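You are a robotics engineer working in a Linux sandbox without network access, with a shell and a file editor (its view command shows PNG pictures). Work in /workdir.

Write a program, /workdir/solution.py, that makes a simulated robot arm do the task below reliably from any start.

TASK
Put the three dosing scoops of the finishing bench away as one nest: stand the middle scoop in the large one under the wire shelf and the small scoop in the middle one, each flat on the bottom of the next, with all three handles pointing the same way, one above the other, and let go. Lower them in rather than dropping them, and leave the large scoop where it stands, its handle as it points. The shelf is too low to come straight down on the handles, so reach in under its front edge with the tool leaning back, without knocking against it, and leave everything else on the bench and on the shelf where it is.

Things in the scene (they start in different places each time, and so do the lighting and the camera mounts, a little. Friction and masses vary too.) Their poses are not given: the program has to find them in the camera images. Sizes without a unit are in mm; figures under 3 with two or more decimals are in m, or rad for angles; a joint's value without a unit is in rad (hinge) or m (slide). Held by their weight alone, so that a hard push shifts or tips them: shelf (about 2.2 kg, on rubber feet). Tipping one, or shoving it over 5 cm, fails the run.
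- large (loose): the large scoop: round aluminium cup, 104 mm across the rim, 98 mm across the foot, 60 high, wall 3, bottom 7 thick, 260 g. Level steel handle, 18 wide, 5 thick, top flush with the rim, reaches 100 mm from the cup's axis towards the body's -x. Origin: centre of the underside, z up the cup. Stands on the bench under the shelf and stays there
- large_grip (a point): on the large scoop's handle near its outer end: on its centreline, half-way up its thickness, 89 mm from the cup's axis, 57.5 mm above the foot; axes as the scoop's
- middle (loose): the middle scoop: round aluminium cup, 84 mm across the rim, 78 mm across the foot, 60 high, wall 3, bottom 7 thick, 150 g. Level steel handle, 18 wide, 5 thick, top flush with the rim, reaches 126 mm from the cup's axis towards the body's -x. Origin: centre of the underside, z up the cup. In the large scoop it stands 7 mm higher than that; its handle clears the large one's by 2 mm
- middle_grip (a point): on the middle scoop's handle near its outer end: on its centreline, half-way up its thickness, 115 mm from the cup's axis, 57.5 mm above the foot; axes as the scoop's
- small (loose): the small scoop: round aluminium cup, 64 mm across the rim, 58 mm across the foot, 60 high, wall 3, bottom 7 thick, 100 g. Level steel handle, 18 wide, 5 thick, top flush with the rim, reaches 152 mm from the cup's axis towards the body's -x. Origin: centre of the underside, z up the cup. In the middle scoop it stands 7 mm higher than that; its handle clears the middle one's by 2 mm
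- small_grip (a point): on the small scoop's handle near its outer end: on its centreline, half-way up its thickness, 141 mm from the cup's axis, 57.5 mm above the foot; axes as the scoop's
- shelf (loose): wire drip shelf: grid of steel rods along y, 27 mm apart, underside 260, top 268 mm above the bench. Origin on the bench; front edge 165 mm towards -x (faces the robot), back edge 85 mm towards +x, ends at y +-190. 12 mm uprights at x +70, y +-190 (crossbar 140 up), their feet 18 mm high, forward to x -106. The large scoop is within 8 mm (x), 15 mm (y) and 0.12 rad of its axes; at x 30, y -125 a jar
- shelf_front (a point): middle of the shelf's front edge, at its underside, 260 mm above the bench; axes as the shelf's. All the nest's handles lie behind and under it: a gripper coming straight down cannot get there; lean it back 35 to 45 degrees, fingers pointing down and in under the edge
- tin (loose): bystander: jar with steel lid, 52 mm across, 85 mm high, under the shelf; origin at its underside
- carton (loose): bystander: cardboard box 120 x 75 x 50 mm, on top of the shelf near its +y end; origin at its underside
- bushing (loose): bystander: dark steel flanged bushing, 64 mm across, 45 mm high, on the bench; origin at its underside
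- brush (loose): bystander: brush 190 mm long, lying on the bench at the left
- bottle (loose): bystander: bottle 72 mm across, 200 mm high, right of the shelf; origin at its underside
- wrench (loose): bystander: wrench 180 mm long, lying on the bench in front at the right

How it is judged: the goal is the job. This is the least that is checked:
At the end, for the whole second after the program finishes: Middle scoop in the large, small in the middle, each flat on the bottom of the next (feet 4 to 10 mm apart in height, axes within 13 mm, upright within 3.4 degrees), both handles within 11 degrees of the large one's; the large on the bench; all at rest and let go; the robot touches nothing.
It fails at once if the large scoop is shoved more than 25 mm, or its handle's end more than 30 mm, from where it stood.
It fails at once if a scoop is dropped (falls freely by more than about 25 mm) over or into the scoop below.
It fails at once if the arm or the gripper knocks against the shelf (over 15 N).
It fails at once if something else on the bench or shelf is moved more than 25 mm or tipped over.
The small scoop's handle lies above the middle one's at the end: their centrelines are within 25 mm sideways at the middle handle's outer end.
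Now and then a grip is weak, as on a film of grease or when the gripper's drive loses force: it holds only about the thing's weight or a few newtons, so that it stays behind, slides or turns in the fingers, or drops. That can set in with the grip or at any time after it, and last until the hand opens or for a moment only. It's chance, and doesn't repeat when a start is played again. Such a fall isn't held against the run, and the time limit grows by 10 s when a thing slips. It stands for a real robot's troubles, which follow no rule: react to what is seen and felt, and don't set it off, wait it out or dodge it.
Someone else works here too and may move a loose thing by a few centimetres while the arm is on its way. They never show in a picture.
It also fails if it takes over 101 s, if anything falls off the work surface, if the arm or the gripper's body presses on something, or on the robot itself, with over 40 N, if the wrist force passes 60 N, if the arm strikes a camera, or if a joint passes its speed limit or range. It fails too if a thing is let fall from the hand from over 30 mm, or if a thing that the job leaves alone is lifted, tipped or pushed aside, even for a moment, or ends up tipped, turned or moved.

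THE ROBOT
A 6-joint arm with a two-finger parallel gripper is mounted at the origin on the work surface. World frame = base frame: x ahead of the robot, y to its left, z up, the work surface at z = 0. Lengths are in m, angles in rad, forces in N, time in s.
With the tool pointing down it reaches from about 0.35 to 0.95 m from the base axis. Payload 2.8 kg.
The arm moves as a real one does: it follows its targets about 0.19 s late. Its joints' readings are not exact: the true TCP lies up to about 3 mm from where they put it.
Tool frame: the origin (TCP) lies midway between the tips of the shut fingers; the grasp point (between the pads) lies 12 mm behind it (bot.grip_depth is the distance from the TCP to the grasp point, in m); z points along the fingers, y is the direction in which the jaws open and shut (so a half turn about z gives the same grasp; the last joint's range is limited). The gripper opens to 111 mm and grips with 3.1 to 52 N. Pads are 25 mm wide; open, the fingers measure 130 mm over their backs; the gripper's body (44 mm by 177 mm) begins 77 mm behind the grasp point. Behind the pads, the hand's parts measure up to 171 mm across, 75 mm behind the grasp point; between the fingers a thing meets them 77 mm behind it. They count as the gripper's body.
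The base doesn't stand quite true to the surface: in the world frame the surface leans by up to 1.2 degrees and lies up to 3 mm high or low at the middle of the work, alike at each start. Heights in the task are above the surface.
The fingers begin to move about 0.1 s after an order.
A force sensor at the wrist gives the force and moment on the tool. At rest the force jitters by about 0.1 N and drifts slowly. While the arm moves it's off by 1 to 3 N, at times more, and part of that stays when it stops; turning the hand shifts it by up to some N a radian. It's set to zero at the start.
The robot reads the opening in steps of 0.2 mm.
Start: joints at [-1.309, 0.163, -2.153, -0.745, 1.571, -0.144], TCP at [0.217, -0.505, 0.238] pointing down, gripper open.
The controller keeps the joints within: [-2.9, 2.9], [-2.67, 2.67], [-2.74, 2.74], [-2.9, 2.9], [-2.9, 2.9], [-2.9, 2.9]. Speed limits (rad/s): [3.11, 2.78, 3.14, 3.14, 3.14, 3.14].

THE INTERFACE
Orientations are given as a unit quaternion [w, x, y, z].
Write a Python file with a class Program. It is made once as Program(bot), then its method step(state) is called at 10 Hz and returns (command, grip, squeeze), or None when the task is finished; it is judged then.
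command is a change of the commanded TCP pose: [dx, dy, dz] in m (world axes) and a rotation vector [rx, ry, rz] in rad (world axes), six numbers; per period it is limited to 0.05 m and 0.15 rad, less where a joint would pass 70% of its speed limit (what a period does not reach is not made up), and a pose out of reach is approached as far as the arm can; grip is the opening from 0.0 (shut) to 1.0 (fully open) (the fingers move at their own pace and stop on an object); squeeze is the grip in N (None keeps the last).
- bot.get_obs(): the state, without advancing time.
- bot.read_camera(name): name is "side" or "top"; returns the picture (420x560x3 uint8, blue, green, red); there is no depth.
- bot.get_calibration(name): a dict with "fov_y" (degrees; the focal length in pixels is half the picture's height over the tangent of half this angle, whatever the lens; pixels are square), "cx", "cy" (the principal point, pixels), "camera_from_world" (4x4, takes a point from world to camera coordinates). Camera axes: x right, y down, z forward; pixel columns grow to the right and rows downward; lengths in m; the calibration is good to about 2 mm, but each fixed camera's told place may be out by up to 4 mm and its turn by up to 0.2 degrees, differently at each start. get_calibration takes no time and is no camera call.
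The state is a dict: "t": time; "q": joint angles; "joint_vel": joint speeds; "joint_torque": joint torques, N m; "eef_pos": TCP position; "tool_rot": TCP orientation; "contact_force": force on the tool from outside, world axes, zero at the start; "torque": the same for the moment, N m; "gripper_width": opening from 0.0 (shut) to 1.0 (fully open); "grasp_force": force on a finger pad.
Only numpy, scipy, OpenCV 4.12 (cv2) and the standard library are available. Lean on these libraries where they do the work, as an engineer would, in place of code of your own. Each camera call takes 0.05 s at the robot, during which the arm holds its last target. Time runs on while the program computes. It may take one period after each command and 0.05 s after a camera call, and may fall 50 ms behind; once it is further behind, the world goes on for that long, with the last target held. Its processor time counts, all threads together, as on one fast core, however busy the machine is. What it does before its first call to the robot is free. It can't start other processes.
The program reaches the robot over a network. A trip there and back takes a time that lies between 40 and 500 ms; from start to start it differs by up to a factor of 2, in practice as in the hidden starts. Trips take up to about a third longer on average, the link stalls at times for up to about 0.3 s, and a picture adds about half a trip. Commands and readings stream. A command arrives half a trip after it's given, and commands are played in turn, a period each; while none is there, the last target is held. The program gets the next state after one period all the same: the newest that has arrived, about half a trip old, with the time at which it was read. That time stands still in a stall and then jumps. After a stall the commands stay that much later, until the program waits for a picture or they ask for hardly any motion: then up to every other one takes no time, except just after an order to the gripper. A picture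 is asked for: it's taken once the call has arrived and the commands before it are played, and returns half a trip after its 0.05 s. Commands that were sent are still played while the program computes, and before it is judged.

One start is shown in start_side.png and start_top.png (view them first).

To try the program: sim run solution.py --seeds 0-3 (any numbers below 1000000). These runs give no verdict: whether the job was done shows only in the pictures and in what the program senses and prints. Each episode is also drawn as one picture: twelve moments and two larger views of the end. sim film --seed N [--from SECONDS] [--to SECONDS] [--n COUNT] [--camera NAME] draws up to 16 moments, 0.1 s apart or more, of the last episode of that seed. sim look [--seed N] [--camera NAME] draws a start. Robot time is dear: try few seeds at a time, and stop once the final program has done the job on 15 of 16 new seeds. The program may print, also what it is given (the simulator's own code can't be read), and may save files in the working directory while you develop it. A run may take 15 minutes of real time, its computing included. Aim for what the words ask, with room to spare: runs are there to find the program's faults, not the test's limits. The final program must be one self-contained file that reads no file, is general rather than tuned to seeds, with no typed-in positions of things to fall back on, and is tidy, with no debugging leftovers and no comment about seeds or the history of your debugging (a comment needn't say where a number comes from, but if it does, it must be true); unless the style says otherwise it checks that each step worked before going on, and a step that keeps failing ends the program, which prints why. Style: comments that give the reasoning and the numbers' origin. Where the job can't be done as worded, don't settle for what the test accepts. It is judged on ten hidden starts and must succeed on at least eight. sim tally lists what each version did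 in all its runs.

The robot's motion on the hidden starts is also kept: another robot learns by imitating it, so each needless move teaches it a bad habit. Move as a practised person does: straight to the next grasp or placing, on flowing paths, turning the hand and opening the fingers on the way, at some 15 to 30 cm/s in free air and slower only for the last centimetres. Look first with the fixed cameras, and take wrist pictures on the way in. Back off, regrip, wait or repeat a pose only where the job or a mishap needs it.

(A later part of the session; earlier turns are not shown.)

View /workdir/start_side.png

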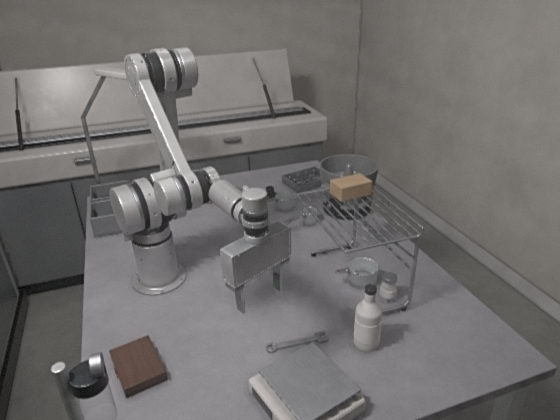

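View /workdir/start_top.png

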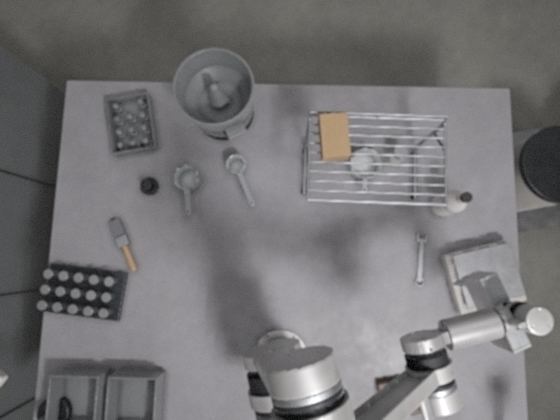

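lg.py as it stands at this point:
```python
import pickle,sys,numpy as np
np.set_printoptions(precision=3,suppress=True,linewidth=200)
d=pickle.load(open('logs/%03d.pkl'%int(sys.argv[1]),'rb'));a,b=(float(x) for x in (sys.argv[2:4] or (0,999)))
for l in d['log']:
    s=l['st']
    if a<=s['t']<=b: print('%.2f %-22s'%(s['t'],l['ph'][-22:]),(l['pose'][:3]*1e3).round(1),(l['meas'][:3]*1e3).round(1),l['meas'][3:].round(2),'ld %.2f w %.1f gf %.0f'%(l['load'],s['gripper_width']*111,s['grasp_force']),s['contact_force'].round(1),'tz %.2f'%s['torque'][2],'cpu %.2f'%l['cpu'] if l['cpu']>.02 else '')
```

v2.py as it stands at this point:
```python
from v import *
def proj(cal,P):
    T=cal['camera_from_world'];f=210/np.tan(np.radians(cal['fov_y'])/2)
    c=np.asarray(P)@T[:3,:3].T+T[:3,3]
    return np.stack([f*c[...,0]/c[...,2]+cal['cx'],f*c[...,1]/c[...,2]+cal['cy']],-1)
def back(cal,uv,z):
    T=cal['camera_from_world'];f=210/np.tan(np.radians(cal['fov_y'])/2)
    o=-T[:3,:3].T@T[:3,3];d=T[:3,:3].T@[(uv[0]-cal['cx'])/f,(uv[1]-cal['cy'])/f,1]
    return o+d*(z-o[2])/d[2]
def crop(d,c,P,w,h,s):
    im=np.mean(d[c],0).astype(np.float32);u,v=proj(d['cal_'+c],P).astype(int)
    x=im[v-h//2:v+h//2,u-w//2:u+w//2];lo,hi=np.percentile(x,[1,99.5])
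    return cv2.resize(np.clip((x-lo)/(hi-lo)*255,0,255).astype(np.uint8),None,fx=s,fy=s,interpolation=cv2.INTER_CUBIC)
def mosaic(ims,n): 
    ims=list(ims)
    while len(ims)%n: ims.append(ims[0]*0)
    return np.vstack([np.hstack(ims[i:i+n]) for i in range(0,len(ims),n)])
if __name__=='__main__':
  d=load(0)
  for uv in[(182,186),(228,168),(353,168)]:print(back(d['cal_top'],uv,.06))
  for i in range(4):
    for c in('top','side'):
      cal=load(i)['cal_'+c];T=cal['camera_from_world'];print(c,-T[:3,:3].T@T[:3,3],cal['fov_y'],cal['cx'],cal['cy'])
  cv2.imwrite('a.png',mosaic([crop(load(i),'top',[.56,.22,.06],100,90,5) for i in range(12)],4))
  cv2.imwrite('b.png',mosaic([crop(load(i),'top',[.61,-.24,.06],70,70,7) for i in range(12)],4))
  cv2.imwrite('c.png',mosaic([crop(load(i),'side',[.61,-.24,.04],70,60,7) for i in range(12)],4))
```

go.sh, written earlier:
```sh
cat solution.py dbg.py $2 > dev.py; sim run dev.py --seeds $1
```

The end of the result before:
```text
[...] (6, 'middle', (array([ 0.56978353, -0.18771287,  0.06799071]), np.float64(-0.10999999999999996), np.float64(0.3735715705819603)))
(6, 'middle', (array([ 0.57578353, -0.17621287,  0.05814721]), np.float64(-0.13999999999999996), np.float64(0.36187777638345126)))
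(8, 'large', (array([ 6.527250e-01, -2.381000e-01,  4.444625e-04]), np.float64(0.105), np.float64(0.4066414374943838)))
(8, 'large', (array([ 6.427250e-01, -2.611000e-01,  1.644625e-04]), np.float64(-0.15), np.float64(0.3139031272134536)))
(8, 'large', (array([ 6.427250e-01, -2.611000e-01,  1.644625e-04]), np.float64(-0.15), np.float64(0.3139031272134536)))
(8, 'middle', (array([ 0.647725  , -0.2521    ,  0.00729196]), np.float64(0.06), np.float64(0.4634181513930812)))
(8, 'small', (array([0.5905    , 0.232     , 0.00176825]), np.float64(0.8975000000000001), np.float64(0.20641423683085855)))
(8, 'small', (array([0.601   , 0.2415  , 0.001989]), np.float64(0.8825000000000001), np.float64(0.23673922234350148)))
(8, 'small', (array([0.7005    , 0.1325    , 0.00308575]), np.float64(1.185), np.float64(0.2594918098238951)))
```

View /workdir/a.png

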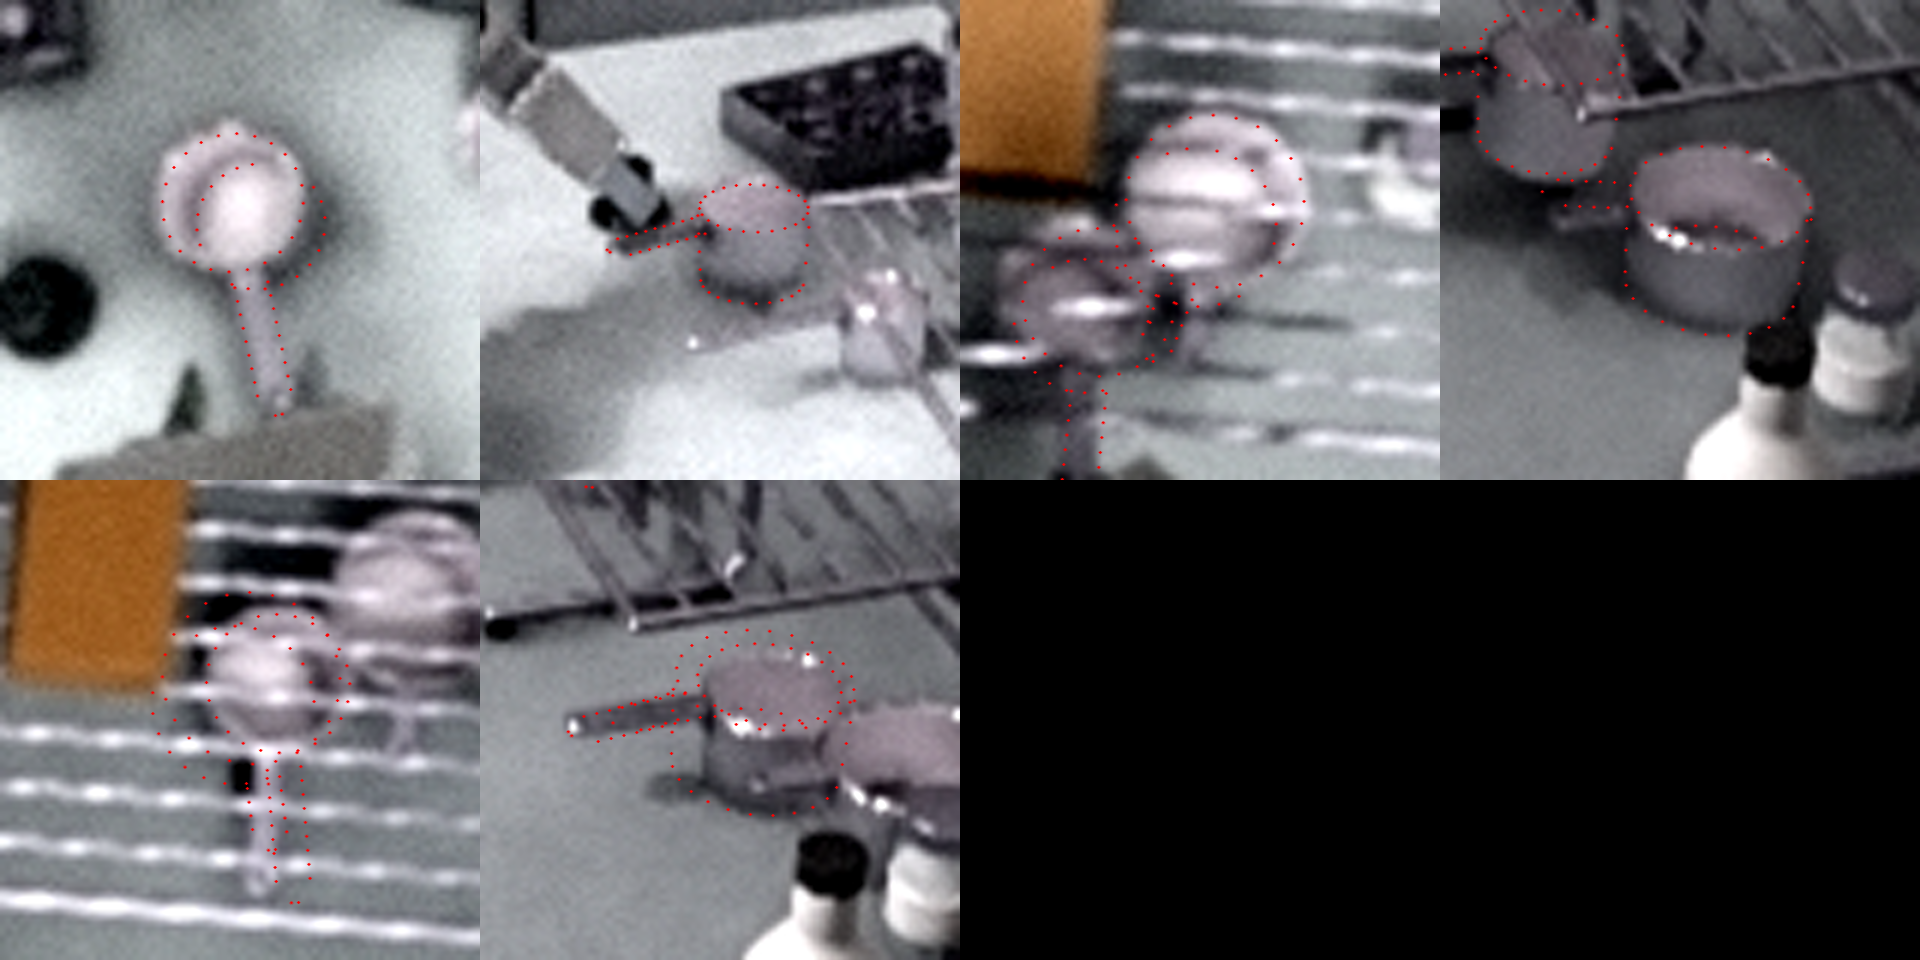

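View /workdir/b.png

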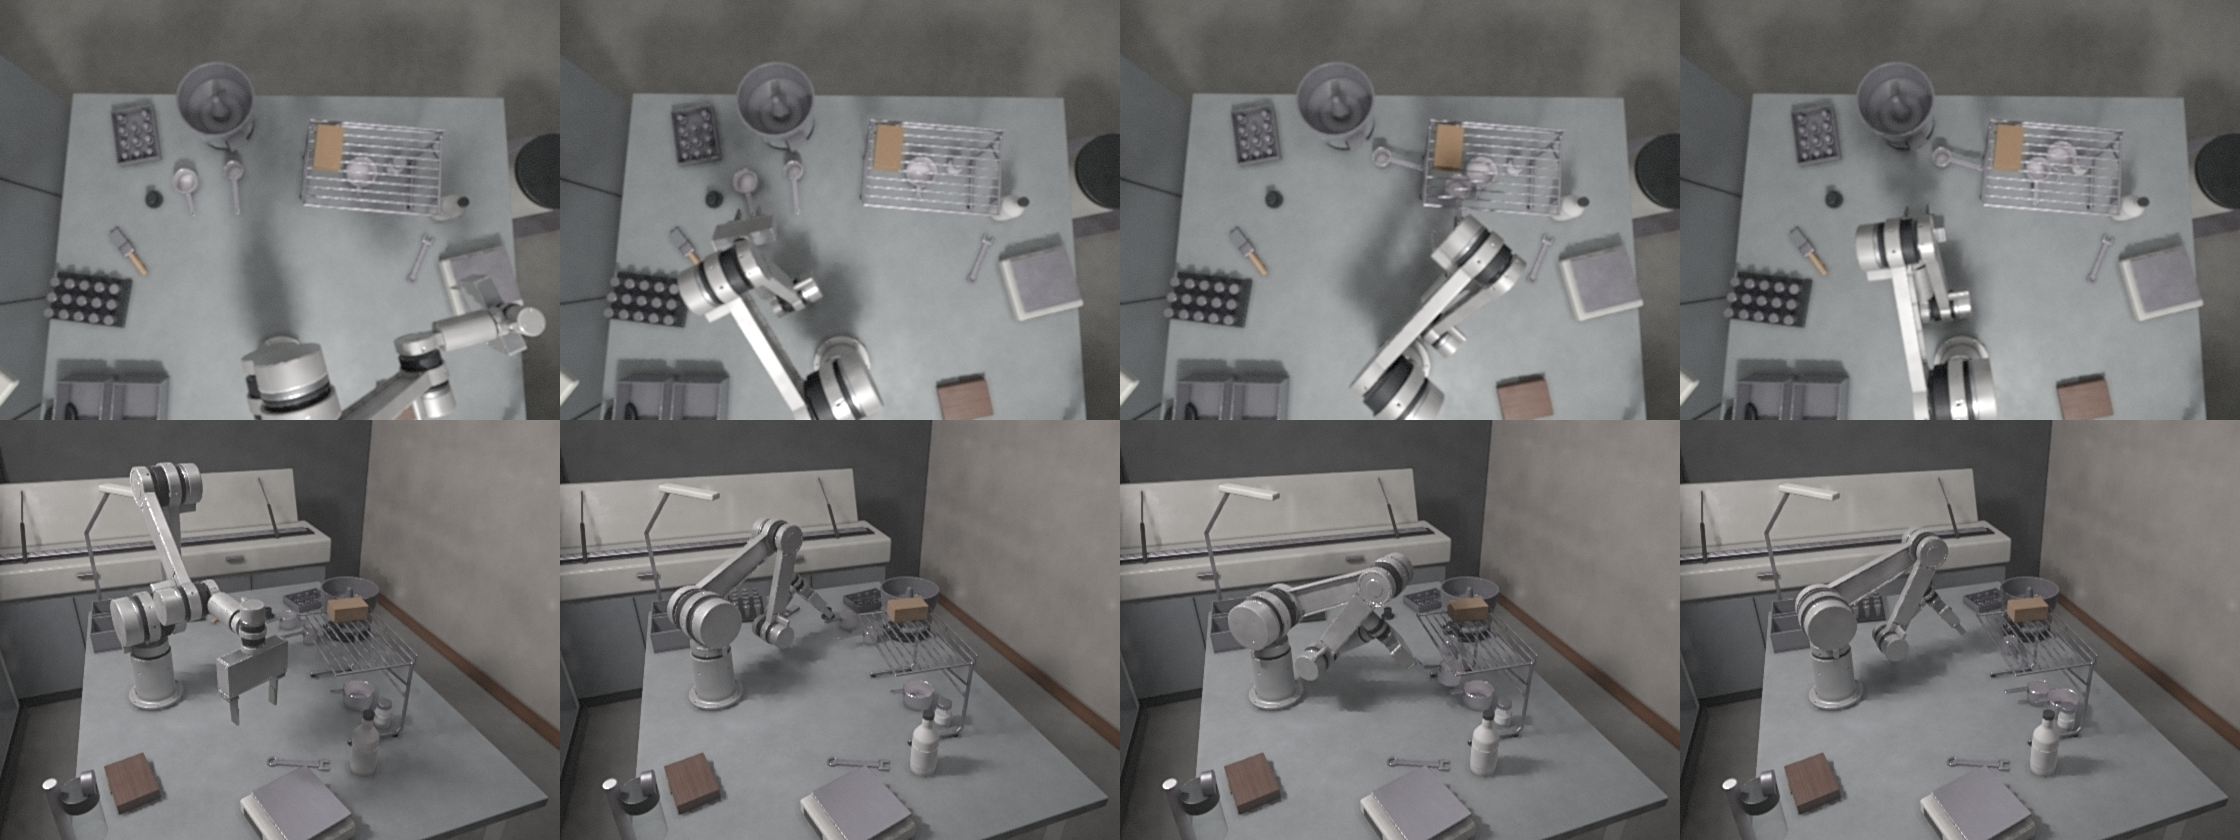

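```bash
cd /workdir; python3 lg.py 639 5.8 13.8; sim film --seed 4 --from 6.5 --to 12 --n 12 --camera side
```

```text
5.87 pick/wait              [490.8 308.2  61.5] [490.3 309.4  67.3] [0.25 0.7 ] ld -0.01 w 59.9 gf 0 [ 0.4 -0.6 -0.4] tz -0.01 
5.97 pick/wait              [490.8 308.2  61.5] [490.5 308.3  63.9] [0.25 0.7 ] ld 0.01 w 59.9 gf 0 [ 0.6 -0.4 -0.7] tz -0.01 
6.07 pick/wait              [490.8 308.2  61.5] [490.7 307.9  62.6] [0.26 0.7 ] ld -0.02 w 59.0 gf 0 [ 0.6  0.1 -0.4] tz 0.01 
6.17 pick/wait              [490.8 308.2  61.5] [490.9 307.9  62.6] [0.26 0.7 ] ld -0.02 w 49.5 gf 0 [ 0.5  0.3 -0.4] tz -0.00 
6.27 pick/wait              [490.8 308.2  61.5] [491.1 307.9  62.8] [0.26 0.7 ] ld -0.01 w 37.6 gf 0 [0.7 0.  0. ] tz -0.01 
6.37 pick/wait              [490.8 308.2  61.5] [491.1 307.9  62.9] [0.26 0.7 ] ld -0.03 w 25.4 gf 0 [0.2 0.  0.2] tz 0.01 
6.47 carry/glide            [490.8 308.2  62.6] [491.1 307.9  62.9] [0.26 0.7 ] ld -0.03 w 16.6 gf 50 [ 0.2 -0.1  0.6] tz 0.04 cpu 0.03
6.57 carry/glide            [490.8 308.2  66. ] [490.9 307.9  62.5] [0.26 0.7 ] ld -0.07 w 16.6 gf 50 [0.  0.2 1.2] tz 0.03 
6.67 carry/glide            [490.8 308.2  72.1] [490.8 307.8  62.2] [0.26 0.7 ] ld -0.09 w 16.6 gf 50 [ 0.2 -0.1  1.3] tz 0.02 
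6.77 carry/glide            [490.8 308.2  81.6] [490.9 307.8  62.2] [0.26 0.7 ] ld -0.11 w 16.6 gf 50 [ 0.1 -0.2  1.4] tz 0.03 
6.87 carry/glide            [490.8 308.2  93.4] [491.2 307.9  63.2] [0.26 0.7 ] ld 0.05 w 16.6 gf 50 [ 0.9  0.1 -1.3] tz 0.01 
6.97 carry/glide            [490.9 307.3 105.9] [491.  307.9  68.4] [0.26 0.7 ] ld 0.14 w 16.6 gf 50 [ 1.7 -0.2 -1.1] tz -0.00 
7.07 carry/glide            [491.4 302.7 116.9] [490.9 307.8  76.9] [0.26 0.7 ] ld 0.28 w 16.6 gf 50 [-0.1 -1.  -1.3] tz -0.01 
7.17 carry/glide            [492.5 292.8 124.4] [491.2 308.   88.8] [0.26 0.7 ] ld 0.37 w 16.6 gf 50 [ 0.4 -0.4 -2. ] tz 0.01 
7.27 carry/glide            [494.3 277.3 128.5] [491.6 307.5 101.6] [0.26 0.7 ] ld 0.33 w 16.6 gf 50 [ 0.4  1.  -0.7] tz 0.02 
7.37 carry/glide            [496.4 257.4 129.7] [492.2 304.3 113.6] [0.26 0.71] ld 0.28 w 16.6 gf 50 [ 0.8  0.2 -1.3] tz 0.04 
7.47 carry/glide            [498.7 235.6 129.7] [493.  296.7 122.5] [0.25 0.71] ld 0.29 w 16.6 gf 50 [ 0.6  1.5 -0.4] tz 0.05 
7.57 carry/glide            [500.9 213.8 129.7] [494.1 283.6 125.2] [0.25 0.7 ] ld 0.32 w 16.6 gf 50 [ 0.5  0.2 -0.3] tz 0.04 
7.67 carry/glide            [502.8 192.  129.7] [496.2 266.2 128.6] [0.24 0.7 ] ld 0.37 w 16.6 gf 50 [ 1.3  2.2 -1.2] tz 0.04 
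7.77 carry/glide            [504.5 170.2 129.7] [499.3 246.4 132.5] [0.23 0.7 ] ld 0.27 w 16.6 gf 50 [ 1.1 -1.3  0.3] tz 0.03 
7.87 carry/glide            [505.9 148.4 129.7] [501.8 225.  133.2] [0.22 0.7 ] ld 0.29 w 16.6 gf 50 [2.6 0.9 0.4] tz 0.02 
7.97 carry/glide            [506.9 126.6 129.7] [503.6 203.4 132.6] [0.22 0.7 ] ld 0.33 w 16.6 gf 50 [ 0.5  2.3 -1.8] tz 0.22 
8.07 carry/glide            [507.6 104.7 129.7] [505.4 181.4 132.3] [0.21 0.7 ] ld 0.32 w 16.6 gf 50 [-0.  -1.6 -2.4] tz 0.01 
8.17 carry/glide            [507.8  82.9 129.7] [506.9 159.5 132.2] [0.2 0.7] ld 0.31 w 16.6 gf 50 [ 0.1 -2.2 -0.9] tz 0.03 
8.27 carry/glide            [507.5  61.1 129.7] [508.1 137.7 132.1] [0.19 0.7 ] ld 0.34 w 16.6 gf 50 [ 0.6  0.7 -0.5] tz 0.05 
8.37 carry/glide            [506.7  39.3 129.7] [508.9 115.8 132.1] [0.18 0.7 ] ld 0.33 w 16.6 gf 50 [-1.1  1.3 -1.3] tz 0.04 
8.47 carry/glide            [505.4  17.6 129.7] [509.4  93.9 132.1] [0.17 0.7 ] ld 0.33 w 16.6 gf 50 [-1.4  1.7 -0.9] tz 0.01 
8.57 carry/glide            [503.4  -4.  129.7] [509.3  72.  132. ] [0.15 0.7 ] ld 0.35 w 16.6 gf 50 [-1.6  0.3 -2.5] tz 0.03 
8.67 carry/glide            [500.8 -25.6 129.7] [508.7  50.1 132. ] [0.14 0.7 ] ld 0.33 w 16.6 gf 50 [ 1.9  0.9 -1.3] tz 0.00 
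8.77 carry/glide            [497.6 -47.  129.7] [507.7  28.3 131.9] [0.13 0.7 ] ld 0.30 w 16.6 gf 50 [ 1.8  1.3 -1.8] tz 0.02 
8.87 carry/glide            [493.6 -68.3 129.7] [506.    6.5 131.9] [0.12 0.7 ] ld 0.34 w 16.6 gf 50 [ 0.3  0.3 -1.2] tz 0.03 
8.97 carry/glide            [489.  -89.5 129.7] [503.6 -15.1 131.9] [0.1 0.7] ld 0.33 w 16.6 gf 50 [ 3.6  1.2 -1.6] tz 0.01 
9.07 carry/glide            [ 483.7 -110.4  129.7] [500.7 -36.7 132.1] [0.09 0.7 ] ld 0.32 w 16.6 gf 50 [ 0.4  0.9 -0.4] tz 0.01 
9.17 carry/glide            [ 477.8 -131.1  129.7] [497.  -58.2 132.7] [0.08 0.7 ] ld 0.34 w 16.6 gf 50 [-0.4 -0.3  1. ] tz 0.01 
9.27 carry/glide            [ 471.9 -149.8  129.7] [492.6 -79.4 133.3] [0.06 0.71] ld 0.31 w 16.6 gf 50 [ 2.3 -0.9 -0.8] tz 0.01 
9.37 carry/glide            [ 467.1 -163.9  129.7] [ 487.1 -100.2  131.6] [0.04 0.7 ] ld 0.31 w 16.6 gf 50 [ 1.6  0.4 -0.6] tz 0.00 
9.47 carry/glide            [ 464.  -172.9  129.7] [ 481.1 -120.7  130.3] [0.03 0.7 ] ld 0.37 w 16.6 gf 50 [ 1.6  0.9 -1.2] tz 0.01 
9.57 carry/glide            [ 462.6 -176.7  129.7] [ 475.3 -140.   130.3] [0.01 0.7 ] ld 0.33 w 16.6 gf 50 [-0.2 -0.7 -0. ] tz -0.02 
9.67 carry/glide            [ 462.3 -177.4  129.7] [ 470.2 -156.2  130.7] [-0.   0.7] ld 0.31 w 16.6 gf 50 [ 0.9 -0.3 -0. ] tz -0.04 
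9.77 carry/settle/wait      [ 462.3 -177.4  129.7] [ 466.1 -167.8  130.8] [-0.01  0.7 ] ld 0.34 w 16.6 gf 50 [-0.  -0.3 -0.4] tz -0.04 
9.87 carry/settle/wait      [ 462.3 -177.4  129.7] [ 463.8 -174.2  130.7] [-0.02  0.7 ] ld 0.34 w 16.6 gf 50 [-0.2 -0.9 -0.9] tz -0.05 
9.97 aim                    [ 462.3 -177.4  129.7] [ 462.9 -176.7  130.6] [-0.02  0.7 ] ld 0.32 w 16.6 gf 50 [ 0.3 -0.7 -1.1] tz -0.01 cpu 0.07
10.38 lower_in/glide         [ 463.6 -178.5  129.6] [ 462.5 -177.5  130.2] [-0.02  0.7 ] ld 0.34 w 16.6 gf 50 [ 0.3  0.3 -1.4] tz 0.01 
10.47 lower_in/glide         [ 467.4 -181.9  129.5] [ 462.4 -177.7  130.3] [-0.02  0.7 ] ld 0.33 w 16.6 gf 50 [ 0.1  0.2 -1.3] tz 0.01 
10.57 lower_in/glide         [ 473.7 -187.5  129.2] [ 462.4 -177.8  130.1] [-0.02  0.7 ] ld 0.33 w 16.6 gf 50 [ 0.2  0.2 -1.2] tz 0.01 
10.68 lower_in/glide         [ 482.5 -195.3  128.9] [ 462.5 -177.8  129.5] [-0.02  0.7 ] ld 0.31 w 16.6 gf 50 [ 0.3  0.1 -1. ] tz 0.01 
10.78 lower_in/glide         [ 492.6 -204.3  128.5] [ 464.5 -179.5  129. ] [-0.02  0.7 ] ld 0.39 w 16.6 gf 50 [-0.  -0.4 -2.4] tz 0.04 
10.88 lower_in/glide         [ 502.7 -213.2  128.1] [ 470.1 -185.3  129. ] [-0.03  0.7 ] ld 0.35 w 16.6 gf 50 [-0.6  0.3 -1.8] tz 0.03 
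10.97 lower_in/glide         [ 512.8 -222.2  127.8] [ 477.6 -193.   129.2] [-0.04  0.71] ld 0.39 w 16.6 gf 50 [ 0.5  2.7 -0.4] tz 0.37 
11.07 lower_in/glide         [ 521.7 -230.1  127.4] [ 486.2 -202.3  129.2] [-0.06  0.71] ld 0.39 w 16.6 gf 50 [-0.5  2.  -0.4] tz 0.06 
11.18 lower_in/glide         [ 528.3 -236.   126.9] [ 495.4 -212.   129.1] [-0.07  0.72] ld 0.39 w 16.6 gf 50 [-0.1 -0.2 -0.9] tz 0.10 
11.28 lower_in/glide         [ 532.4 -239.6  126.3] [ 505.1 -221.2  128.9] [-0.09  0.72] ld 0.40 w 16.6 gf 50 [-0.4  0.4 -0.3] tz 0.11 
11.38 lower_in/glide         [ 534.  -241.   124.5] [ 514.3 -229.3  128.7] [-0.1   0.73] ld 0.42 w 16.6 gf 50 [-2.1  1.8 -1.6] tz 0.23 
11.47 lower_in/glide         [ 534.2 -241.1  120.7] [ 521.9 -235.9  128.3] [-0.11  0.73] ld 0.38 w 16.6 gf 50 [ 1.3  1.2 -2.1] tz 0.09 
11.57 lower_in/glide         [ 534.4 -241.1  114.8] [ 527.9 -239.6  127.6] [-0.12  0.73] ld 0.38 w 16.6 gf 50 [ 0.1  0.4 -2.5] tz 0.12 
11.68 lower_in/glide         [ 534.7 -241.2  106.9] [ 531.9 -241.3  127.6] [-0.12  0.74] ld 0.42 w 16.6 gf 50 [ 0.9  0.7 -1.8] tz 0.15 
11.78 lower_in/glide         [ 535.  -241.2   98. ] [ 534.3 -242.3  127.3] [-0.12  0.74] ld 0.39 w 16.6 gf 50 [ 0.3  0.7 -1.2] tz 0.14 
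11.88 lower_in/glide         [ 535.3 -241.2   89.1] [ 535.  -242.3  121.3] [-0.12  0.73] ld 0.30 w 16.6 gf 50 [-1.3 -0.1  0.5] tz 0.17 
11.97 lower_in/glide         [ 535.6 -241.3   81. ] [ 534.9 -241.9  111. ] [-0.12  0.72] ld 0.35 w 16.6 gf 50 [ 2.1  0.7 -0.4] tz 0.19 
12.07 lower_in/glide         [ 535.8 -241.3   74.7] [ 534.8 -241.5  101.1] [-0.12  0.72] ld 0.40 w 16.6 gf 50 [ 0.1  1.  -1. ] tz 0.21 
12.18 lower_in/glide         [ 536.  -241.3   70.4] [ 535.1 -241.5   92.6] [-0.12  0.71] ld 0.34 w 16.6 gf 50 [-0.5  1.3 -0.4] tz 0.17 
12.28 lower_in/glide         [ 536.  -241.3   68.2] [ 535.4 -241.5   84.8] [-0.12  0.71] ld 0.32 w 16.6 gf 50 [ 0.6  1.7 -1.1] tz 0.19 
12.38 lower_in/glide         [ 536.1 -241.3   67.2] [ 535.6 -241.5   78.1] [-0.12  0.7 ] ld 0.33 w 16.6 gf 50 [0.5 0.1 0.1] tz 0.17 
12.47 lower_in/glide         [ 536.1 -241.3   66.5] [ 535.8 -241.5   73.1] [-0.12  0.7 ] ld 0.26 w 16.6 gf 50 [-0.2  0.5 -0.7] tz 0.15 
12.57 lower_in/glide         [ 536.1 -241.3   65.8] [ 536.  -241.6   70.2] [-0.12  0.7 ] ld 0.25 w 16.6 gf 50 [ 0.   1.  -0.7] tz 0.15 
12.68 lower_in/glide         [ 536.1 -241.3   65.1] [ 536.1 -241.7   68.8] [-0.12  0.7 ] ld 0.21 w 16.6 gf 50 [ 0.1  1.3 -0.4] tz 0.16 
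12.78 lower_in/glide         [ 536.1 -241.3   64.4] [ 536.2 -241.8   68.1] [-0.12  0.7 ] ld 0.20 w 16.6 gf 50 [-0.1  0.8 -0.3] tz 0.17 
12.88 lower_in/glide         [ 536.1 -241.3   63.7] [ 536.3 -241.9   67.3] [-0.12  0.7 ] ld 0.19 w 16.6 gf 50 [ 0.   0.8 -0.1] tz 0.17 
12.97 lower_in/glide         [ 536.1 -241.3   63. ] [ 536.3 -241.8   66.5] [-0.12  0.7 ] ld 0.16 w 16.6 gf 50 [-0.1  0.7  0.1] tz 0.16 
13.07 lower_in/glide         [ 536.1 -241.3   62.3] [ 536.2 -241.8   65.6] [-0.12  0.7 ] ld 0.15 w 16.6 gf 50 [ 0.   0.9 -0.4] tz 0.16 
13.18 lower_in/glide         [ 536.1 -241.3   61.6] [ 536.2 -241.8   64.8] [-0.12  0.7 ] ld 0.14 w 16.6 gf 50 [ 0.1  0.8 -0.5] tz 0.14 
13.28 lower_in/glide         [ 536.1 -241.3   61. ] [ 536.2 -241.8   64.1] [-0.12  0.7 ] ld 0.11 w 16.6 gf 50 [-0.1  1.1  0.1] tz 0.13 
13.38 lower_in/glide         [ 536.1 -241.3   60.6] [ 536.1 -241.8   63.3] [-0.12  0.7 ] ld 0.12 w 16.6 gf 50 [-0.4  1.1  0.3] tz 0.15 
13.47 lower_in/glide         [ 536.1 -241.3   60.3] [ 536.2 -241.8   62.7] [-0.12  0.7 ] ld 0.11 w 16.6 gf 50 [0.2 0.9 0.1] tz 0.13 
13.57 lower_in               [ 536.1 -241.3   62. ] [ 536.1 -241.8   62. ] [-0.12  0.7 ] ld 0.06 w 16.6 gf 50 [-0.2  0.8 -0.2] tz 0.13 
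13.68 ower_in/open_hand/wait [ 536.1 -241.3   62. ] [ 536.1 -241.7   61.4] [-0.12  0.7 ] ld 0.08 w 16.6 gf 50 [-0.3  1.2  0.2] tz 0.13 
13.78 ower_in/open_hand/wait [ 536.1 -241.3   62. ] [ 536.1 -241.7   61.2] [-0.12  0.7 ] ld 0.06 w 16.6 gf 50 [-0.1  0.8  0.2] tz 0.13 
picture: /workdir/pics/part_0_4.png
```

```bash
cd /workdir; cat > x1.py <<'E'

class Program(Program):
    def job(s):
        s.survey(); yield from s.pick(MIDDLE); yield from s.open_hand(); g=s.pose.copy(); s.opening=.03/STROKE
        for dz,offs in((-.002,(6,3,0,-3,-6,-9,-12)),(.002,(6,0,-3,-6)),(-.005,(0,-3,-6))):
          for o in offs:
            p=g+np.r_[o*1e-3*heading(g[3])+dz*UP,0,0]
            yield from s.glide((p,NEAR)); s.opening=0; yield from s.wait(lambda:s.width()<.02,10); s.tare=np.median(s.moments); yield from s.wait(lambda:False,2)
            w=s.width(); z0=s.measured()[2]; rec=[]
            def f(): rec.append('%.0f:%.2f'%((s.measured()[2]-z0)*1e3,s.load()))
            yield from s.glide((raised(p,.016),.025),until=f); yield from s.wait(f,3); up=rec[4:];rec=[]
            yield from s.glide((p,.025),until=f); yield from s.wait(f,2)
            print('dz %.0f in %d z0 %.1f w %.1f gf %.0f'%(dz*1e3,o,(z0-p[2])*1e3,w*1e3,s.state['grasp_force']),*up,'|',*rec[4:])
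            s.opening=.03/STROKE; yield from s.wait(lambda:s.width()>.022,10)
E
bash go.sh 4 x1.py; python3 - <<'E'
import pickle,os,numpy as np
for f in sorted(os.listdir('logs')):
    L=pickle.load(open('logs/'+f,'rb'))['log'];o=[]
    for i in range(1,len(L)-9):
        if 'carry' in L[i]['ph'] and 'pick' in L[i-1]['ph']:
            z0=L[i+1]['meas'][2];o.append('w %.1f dz %.1f '%(L[i+2]['st']['gripper_width']*111,(z0-L[i-1]['pose'][2])*1e3)+' '.join('%.0f:%.2f'%((l['meas'][2]-z0)*1e3,l['load']) for l in L[i+3:i+9]))
    print(f,*o,sep=' | ')
E
```

```text
seed 4: ran (65.82 s, 0.26 s of it while the program computed)
  peaks (forces smoothed over 0.04 s; joint_speed as a share of its limit): {'wrist_N': 2.73, 'joint_speed': 0.28}
  printed:
    /workdir/logs/639.pkl
    4.5 again middle [-4.5    -1.5    -0.0817] 0.05 [0.49]
    dz -2 in 6 z0 0.5 w 17.0 gf 50 -0:-0.13 3:0.20 6:0.35 9:0.30 11:0.32 13:0.31 15:0.32 15:0.32 16:0.32 16:0.31 16:0.31 | 16:0.28 14:0.34 10:0.34 7:0.31 4:0.19 3:0.12 1:0.06 1:0.06 1:0.04 0:0.03
    dz -2 in 3 z0 0.9 w 17.0 gf 50 -1:-0.34 1:0.07 5:0.28 8:0.31 11:0.31 13:0.31 15:0.31 15:0.31 15:0.31 16:0.33 16:0.33 | 16:0.28 13:0.32 9:0.35 6:0.22 4:0.11 2:0.05 1:0.00 1:0.00 0:-0.03 0:-0.12
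    dz -2 in 0 z0 0.8 w 17.0 gf 50 -1:-0.22 1:0.07 5:0.23 9:0.33 11:0.31 13:0.34 15:0.33 15:0.33 15:0.33 16:0.33 16:0.34 | 16:0.30 13:0.31 9:0.28 6:0.20 4:0.13 2:0.05 1:0.01 1:0.01 0:-0.02 0:-0.12
    dz -2 in -3 z0 0.8 w 16.8 gf 50 -1:-0.18 1:0.07 6:0.15 9:0.25 11:0.30 13:0.33 15:0.32 15:0.32 15:0.34 16:0.34 16:0.33 | 16:0.31 13:0.33 9:0.23 6:0.16 4:0.12 2:0.09 1:0.04 1:0.04 0:0.03 0:-0.07
    dz -2 in -6 z0 0.8 w 16.6 gf 50 -1:-0.16 1:0.06 6:0.10 9:0.15 11:0.18 13:0.21 15:0.23 15:0.23 15:0.25 16:0.24 16:0.26 | 16:0.22 13:0.19 9:0.16 6:0.10 4:0.10 2:0.05 1:0.06 1:0.06 0:0.06 0:-0.06
    dz -2 in -9 z0 0.8 w 16.1 gf 50 -1:-0.08 1:0.05 6:0.03 9:0.05 12:0.06 13:0.07 15:0.10 15:0.10 15:0.10 16:0.09 16:0.08 | 16:0.08 13:0.11 9:0.09 6:0.05 4:0.05 2:0.03 1:0.00 1:0.00 0:-0.13 0:-0.13
    dz -2 in -12 z0 0.8 w 15.3 gf 50 -1:-0.10 1:0.04 6:0.05 9:0.04 12:0.05 13:0.08 15:0.10 15:0.10 15:0.09 16:0.08 16:0.09 | 16:0.07 13:0.10 9:0.09 6:0.08 4:0.09 2:0.06 1:0.06 1:0.06 0:-0.02 0:-0.06
    dz 2 in 6 z0 0.4 w 17.2 gf 50 3:0.33 5:0.29 7:0.31 9:0.33 12:0.31 14:0.33 15:0.32 15:0.32 16:0.31 16:0.30 16:0.32 | 16:0.31 16:0.28 13:0.32 9:0.33 6:0.33 4:0.28 2:0.19 2:0.19 1:0.13 1:0.07
    dz 2 in 0 z0 0.8 w 17.0 gf 50 -0:-0.19 -1:-0.20 2:0.12 6:0.27 9:0.35 12:0.32 14:0.31 14:0.31 15:0.31 16:0.32 16:0.33 | 16:0.32 16:0.28 13:0.33 9:0.30 6:0.22 4:0.14 2:0.09 2:0.09 1:0.04 0:0.02
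    dz 2 in -3 z0 0.8 w 16.8 gf 50 -1:-0.19 -1:-0.16 2:0.09 6:0.20 9:0.26 12:0.30 13:0.32 13:0.32 15:0.32 15:0.33 16:0.30 | 16:0.31 15:0.30 13:0.28 9:0.21 6:0.15 4:0.10 2:0.08 2:0.08 1:0.05 0:0.00
    dz 2 in -6 z0 0.8 w 16.6 gf 50 -1:-0.16 -1:-0.14 2:0.08 6:0.11 9:0.14 12:0.16 14:0.19 14:0.19 15:0.22 15:0.22 16:0.22 | 16:0.23 15:0.24 13:0.19 9:0.13 6:0.11 4:0.09 2:0.05 2:0.05 1:0.04 0:-0.06
    dz -5 in 0 z0 0.9 w 17.2 gf 50 -1:-0.30 -1:-0.30 1:0.10 4:0.36 8:0.30 11:0.30 13:0.32 13:0.32 14:0.31 15:0.32 15:0.31 | 15:0.32 15:0.28 13:0.29 9:0.35 6:0.33 3:0.29 2:0.16 2:0.16 1:0.06 0:0.03
    dz -5 in -3 z0 0.8 w 17.2 gf 50 -1:-0.35 -1:-0.39 2:0.15 6:0.30 9:0.33 12:0.33 14:0.35 14:0.35 15:0.32 15:0.33 16:0.33 | 16:0.33 16:0.26 13:0.30 9:0.35 6:0.31 3:0.25 2:0.13 2:0.13 1:0.05 0:0.00
    dz -5 in -6 z0 0.8 w 17.0 gf 50 -0:-0.27 -1:-0.30 2:0.12 6:0.34 9:0.30 12:0.29 14:0.31 14:0.31 15:0.32 15:0.31 16:0.31 | 16:0.32 15:0.29 13:0.33 9:0.35 6:0.28 4:0.15 2:0.08 2:0.08 1:0.04 0:-0.01
seed 4 drawn, picture: /workdir/pics/film_25_4.png
1 run
000.pkl
001.pkl | w 17.2 dz 0.9 -0:-0.05 0:0.01 4:0.31 11:0.36 22:0.34 35:0.32 | w 17.0 dz 0.8 -0:-0.02 0:0.02 4:0.24 11:0.30 20:0.27 28:0.26
017.pkl | w 17.0 dz 0.8 -0:-0.07 -0:-0.08 3:0.26 10:0.41 19:0.31 27:0.30 | w 16.8 dz 0.7 -0:-0.04 -0:-0.04 4:0.19 9:0.26 15:0.22 22:0.21
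242.pkl | w 17.2 dz 0.9 -0:-0.08 0:0.09 5:0.45 12:0.43 21:0.35 28:0.36 | w 17.2 dz 0.8 -0:-0.03 -0:-0.02 3:0.24 8:0.28 18:0.23 24:0.27
391.pkl | w 17.0 dz 0.9 -0:-0.06 1:0.11 6:0.32 13:0.31 22:0.25 27:0.34
488.pkl | w 17.0 dz 0.9 -0:-0.07 0:0.12 4:0.30 11:0.53 22:0.38 25:0.40 | w 17.0 dz 0.8 -0:-0.04 0:0.01 4:0.28 11:0.24 20:0.21 28:0.21
549.pkl | w 17.0 dz 0.8 -0:-0.07 -0:-0.07 3:0.23 10:0.37 20:0.30 33:0.28 | w 17.0 dz 0.8 -0:-0.04 -0:-0.05 2:0.14 8:0.34 16:0.26 25:0.28
639.pkl
```

```bash
cd /workdir; cat > x2.py <<'E'

MIDDLE=MIDDLE._replace(grip=0.107);SMALL=SMALL._replace(grip=0.133);LEAN={MIDDLE: np.radians(40), SMALL: np.radians(37)}
E
bash go.sh 5 x2.py; python3 lg.py 242 10.5 12.5;python3 lg.py 242 22 24.5 ; python3 - <<'E'
from v2 import *
cv2.imwrite('a.png',mosaic([crop(load(i),'side',[0,0,.08],90,90,5) for i in range(12)],4))
E
```

View /workdir/a.png

```text
seed 5: ran (26.16 s, 0.18 s of it while the program computed)
  peaks (forces smoothed over 0.04 s; joint_speed as a share of its limit): {'wrist_N': 5.23, 'joint_speed': 0.3}
  printed:
    /workdir/logs/242.pkl
    3.9 again middle [-1.      0.     -0.0165] 0.025 [0.58]
    8.4 large [1.    0.5   0.019] -0.015 0.6 0.6
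    8.4 held middle [-1.      2.     -0.0065] 0.0 0.6 low 0.42
    11.6 touch [ 0.2805 -0.6211  0.4433] -0.25
    14.7 large [0. 0. 0.] -0.038 0.64 0.64
    14.7 nested middle [-1.     1.5   -0.009] 0.06 0.59
    14.7 again small [-2.     -0.5    -0.0355] 0.0 [0.64]
    20.1 large [0. 0. 0.] -0.023 0.57 0.57
    20.1 held small [-1.      2.     -0.0065] -0.007 0.53 low 0.44
    23.2 touch [ 0.2438 -0.5651  0.4878] 0.05
    24.4 large [-0.5    -0.5    -0.0108] 0.045 0.6 0.6
    24.4 nested small [-0.5    -1.5    -0.0157] 0.0 0.59
    The scoops are nested.
seed 5 drawn, picture: /workdir/pics/film_26_5.png
1 run
10.50 lower_in/glide         [ 527.7 -240.1   83.8] [ 527.4 -241.1  115.5] [-0.12  0.71] ld 0.44 w 17.5 gf 50 [-0.3  0.7 -1.7] tz 0.00 
10.60 lower_in/glide         [ 527.8 -240.1   76.7] [ 527.  -241.2  106.5] [-0.12  0.71] ld 0.35 w 17.5 gf 50 [-0.6  0.1 -1.7] tz 0.02 
10.69 lower_in/glide         [ 527.9 -240.1   71.7] [ 526.8 -241.5   98.1] [-0.12  0.71] ld 0.37 w 17.5 gf 50 [-1.1  0.1 -2.4] tz 0.00 
10.80 lower_in/glide         [ 527.9 -240.1   68.7] [ 526.8 -241.9   88.9] [-0.12  0.7 ] ld 0.37 w 17.5 gf 50 [ 0.7  0.1 -2. ] tz 0.01 
10.90 lower_in/glide         [ 528.  -240.1   67.4] [ 526.7 -242.2   81.4] [-0.12  0.7 ] ld 0.37 w 17.5 gf 50 [-1.2 -0.3 -1.7] tz 0.02 
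11.00 lower_in/glide         [ 528.  -240.1   66.7] [ 526.7 -242.5   75.4] [-0.12  0.7 ] ld 0.40 w 17.5 gf 50 [ 0.   0.  -1.6] tz -0.02 
11.10 lower_in/glide         [ 528.  -240.1   66. ] [ 526.8 -242.4   71.3] [-0.12  0.7 ] ld 0.39 w 17.5 gf 50 [ 0.1  0.1 -2.2] tz -0.01 
11.20 lower_in/glide         [ 528.  -240.1   65.3] [ 527.4 -241.6   69.1] [-0.12  0.7 ] ld 0.37 w 17.5 gf 50 [ 0.1 -0.2 -1.9] tz 0.00 
11.30 lower_in/glide         [ 528.  -240.1   64.6] [ 527.8 -241.1   68.2] [-0.12  0.7 ] ld 0.37 w 17.5 gf 50 [-0.3  0.2 -1.8] tz -0.00 
11.40 lower_in/glide         [ 528.  -240.1   63.9] [ 528.1 -240.9   67.6] [-0.12  0.7 ] ld 0.31 w 17.5 gf 50 [-0.   0.  -1.9] tz 0.00 
11.50 lower_in/glide         [ 528.  -240.1   63.2] [ 528.2 -240.8   67. ] [-0.12  0.7 ] ld 0.11 w 17.5 gf 50 [-0.6 -0.3 -0.4] tz -0.02 
11.60 lower_in               [ 528.  -240.1   66.5] [ 528.2 -240.7   66.5] [-0.12  0.7 ] ld -0.25 w 17.5 gf 51 [-1.2  0.   3.1] tz -0.02 
11.70 ower_in/open_hand/wait [ 528.  -240.1   66.5] [ 528.3 -240.7   65.7] [-0.12  0.7 ] ld -0.60 w 17.5 gf 51 [-1.   0.3  5.2] tz 0.03 
11.79 ower_in/open_hand/wait [ 528.  -240.1   66.5] [ 528.2 -240.7   65.3] [-0.12  0.7 ] ld -0.69 w 17.5 gf 50 [-1.9 -0.1  5.2] tz 0.00 
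11.90 ower_in/open_hand/wait [ 528.  -240.1   66.5] [ 528.2 -240.6   65.2] [-0.12  0.7 ] ld -0.66 w 17.7 gf 26 [-1.   0.2  4.8] tz 0.11 
12.00 pick/glide             [ 528.  -240.1   68.3] [ 528.2 -240.6   65.1] [-0.12  0.7 ] ld 0.01 w 25.9 gf 0 [-0.3 -0.4 -0.3] tz 0.01 cpu 0.07
12.09 pick/glide             [ 528.  -240.1   73.5] [ 528.2 -240.6   65.1] [-0.12  0.7 ] ld 0.04 w 36.7 gf 0 [-0.1 -0.  -0.4] tz 0.01 
12.19 pick/glide             [ 527.9 -238.9   81.6] [ 528.6 -241.    66.3] [-0.12  0.7 ] ld 0.02 w 44.0 gf 0 [ 0.1 -0.4  0.2] tz 0.02 
12.30 pick/glide             [ 527.3 -232.9   90.9] [ 528.5 -240.9   67.9] [-0.12  0.7 ] ld 0.03 w 53.5 gf 0 [-0.7  0.3 -0.5] tz 0.02 
12.39 pick/glide             [ 526.2 -220.    98.5] [ 528.1 -240.5   70.6] [-0.12  0.7 ] ld 0.00 w 59.0 gf 0 [ 0.5 -0.8 -0.2] tz -0.01 
12.50 pick/glide             [ 524.5 -200.1  102.5] [ 527.8 -239.9   77.2] [-0.11  0.7 ] ld 0.02 w 59.9 gf 0 [-0.1 -0.5 -0.4] tz -0.01 
22.03 lower_in/glide         [ 502.1 -237.1  103.6] [ 502.5 -238.   134. ] [-0.11  0.65] ld 0.20 w 17.2 gf 50 [-0.4 -1.1  0.5] tz -0.00 
22.13 lower_in/glide         [ 502.1 -237.1   94.6] [ 502.5 -238.   126.7] [-0.11  0.65] ld 0.24 w 17.2 gf 50 [-0.2  0.9 -1.2] tz 0.01 
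22.23 lower_in/glide         [ 502.1 -237.1   86.5] [ 502.2 -237.7  118.1] [-0.12  0.65] ld 0.25 w 17.2 gf 50 [ 0.8  0.6 -0.5] tz 0.01 
22.33 lower_in/glide         [ 502.1 -237.1   80.5] [ 502.  -237.5  108.9] [-0.12  0.64] ld 0.26 w 17.2 gf 50 [-0.7  0.6 -0.8] tz -0.00 
22.43 lower_in/glide         [ 502.1 -237.1   76.6] [ 502.  -237.4   99.9] [-0.12  0.64] ld 0.24 w 17.2 gf 50 [-0.2  0.3 -0.4] tz -0.01 
22.53 lower_in/glide         [ 502.1 -237.1   74.8] [ 502.  -237.4   91.7] [-0.12  0.64] ld 0.29 w 17.2 gf 50 [-0.3 -1.8 -1.5] tz 0.00 
22.63 lower_in/glide         [ 502.1 -237.1   74. ] [ 502.  -237.4   84.7] [-0.12  0.64] ld 0.27 w 17.2 gf 50 [-0.4 -0.4 -0.9] tz 0.01 
22.73 lower_in/glide         [ 502.1 -237.1   73.3] [ 501.9 -237.3   80. ] [-0.12  0.65] ld 0.27 w 17.2 gf 50 [-0.   0.4 -0.7] tz -0.01 
22.83 lower_in/glide         [ 502.1 -237.1   72.6] [ 502.  -237.4   76.8] [-0.12  0.65] ld 0.26 w 17.2 gf 50 [-0.6 -0.7 -1.3] tz 0.01 
22.93 lower_in/glide         [ 502.1 -237.1   71.9] [ 502.2 -237.5   75.6] [-0.12  0.65] ld 0.27 w 17.2 gf 50 [-0.4 -0.2 -1.2] tz -0.01 
23.03 lower_in/glide         [ 502.1 -237.1   71.2] [ 502.4 -237.6   75. ] [-0.12  0.65] ld 0.24 w 17.2 gf 50 [-0.  -0.4 -1. ] tz 0.02 
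23.12 lower_in/glide         [ 502.1 -237.1   70.5] [ 502.4 -237.7   74.4] [-0.12  0.65] ld 0.26 w 17.2 gf 50 [-0.3 -0.2 -1.1] tz 0.01 
23.23 lower_in               [ 502.1 -237.1   73.5] [ 502.4 -237.7   73.5] [-0.12  0.65] ld 0.05 w 17.2 gf 50 [-0.7 -0.5 -0. ] tz -0.01 
23.33 ower_in/open_hand/wait [ 502.1 -237.1   73.5] [ 502.3 -237.7   72.8] [-0.12  0.65] ld -0.10 w 17.2 gf 50 [-0.8  0.   1.1] tz 0.01 
23.43 ower_in/open_hand/wait [ 502.1 -237.1   73.5] [ 502.3 -237.6   72.1] [-0.12  0.65] ld -0.26 w 17.2 gf 50 [-0.5 -0.4  1.6] tz -0.01 
23.53 ower_in/open_hand/wait [ 502.1 -237.1   73.5] [ 502.3 -237.6   72.1] [-0.12  0.65] ld -0.28 w 17.7 gf 26 [-0.4  0.4  1.6] tz 0.08 
23.63 withdraw/glide         [ 501.1 -237.    74.9] [ 502.3 -237.6   72.1] [-0.12  0.65] ld 0.03 w 25.9 gf 0 [-0.5 -0.3 -0.1] tz 0.00 
23.73 withdraw/glide         [ 497.9 -236.7   79.1] [ 502.4 -237.7   72.3] [-0.12  0.65] ld 0.03 w 37.8 gf 0 [-1.  -0.3 -0.7] tz 0.00 
23.83 withdraw/glide         [ 492.7 -236.1   86.1] [ 502.8 -238.1   73.8] [-0.12  0.65] ld 0.01 w 44.0 gf 0 [ 0.2 -0.2 -1. ] tz -0.01 
23.93 withdraw/glide         [ 485.5 -235.2   95.8] [ 502.5 -237.8   75.4] [-0.12  0.65] ld 0.03 w 44.9 gf 0 [-0.7 -0.3 -0.6] tz -0.01 
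24.03 withdraw/glide         [ 478.3 -234.4  105.4] [ 500.4 -236.    77.3] [-0.11  0.65] ld 0.03 w 44.9 gf 0 [-1.1 -1.   0.1] tz -0.01 
24.13 withdraw/glide         [ 473.2 -233.8  112.2] [ 496.8 -233.7   81.3] [-0.11  0.64] ld 0.02 w 45.1 gf 0 [-0.  -1.5 -1.5] tz 0.01 
24.23 withdraw/glide         [ 470.2 -233.5  116.2] [ 490.6 -233.3   88.3] [-0.11  0.64] ld 0.03 w 45.1 gf 0 [-0.8  0.6 -1.5] tz -0.01 
24.33 withdraw/glide         [ 469.2 -233.3  117.5] [ 483.7 -234.    98.8] [-0.11  0.64] ld 0.02 w 45.1 gf 0 [-1.2  0.3  0.2] tz 0.01 
24.43                        [ 469.2 -233.3  117.5] [ 478.2 -234.5  107.2] [-0.11  0.65] ld 0.03 w 45.1 gf 0 [0.2 0.3 0. ] tz 0.02 cpu 0.07
```

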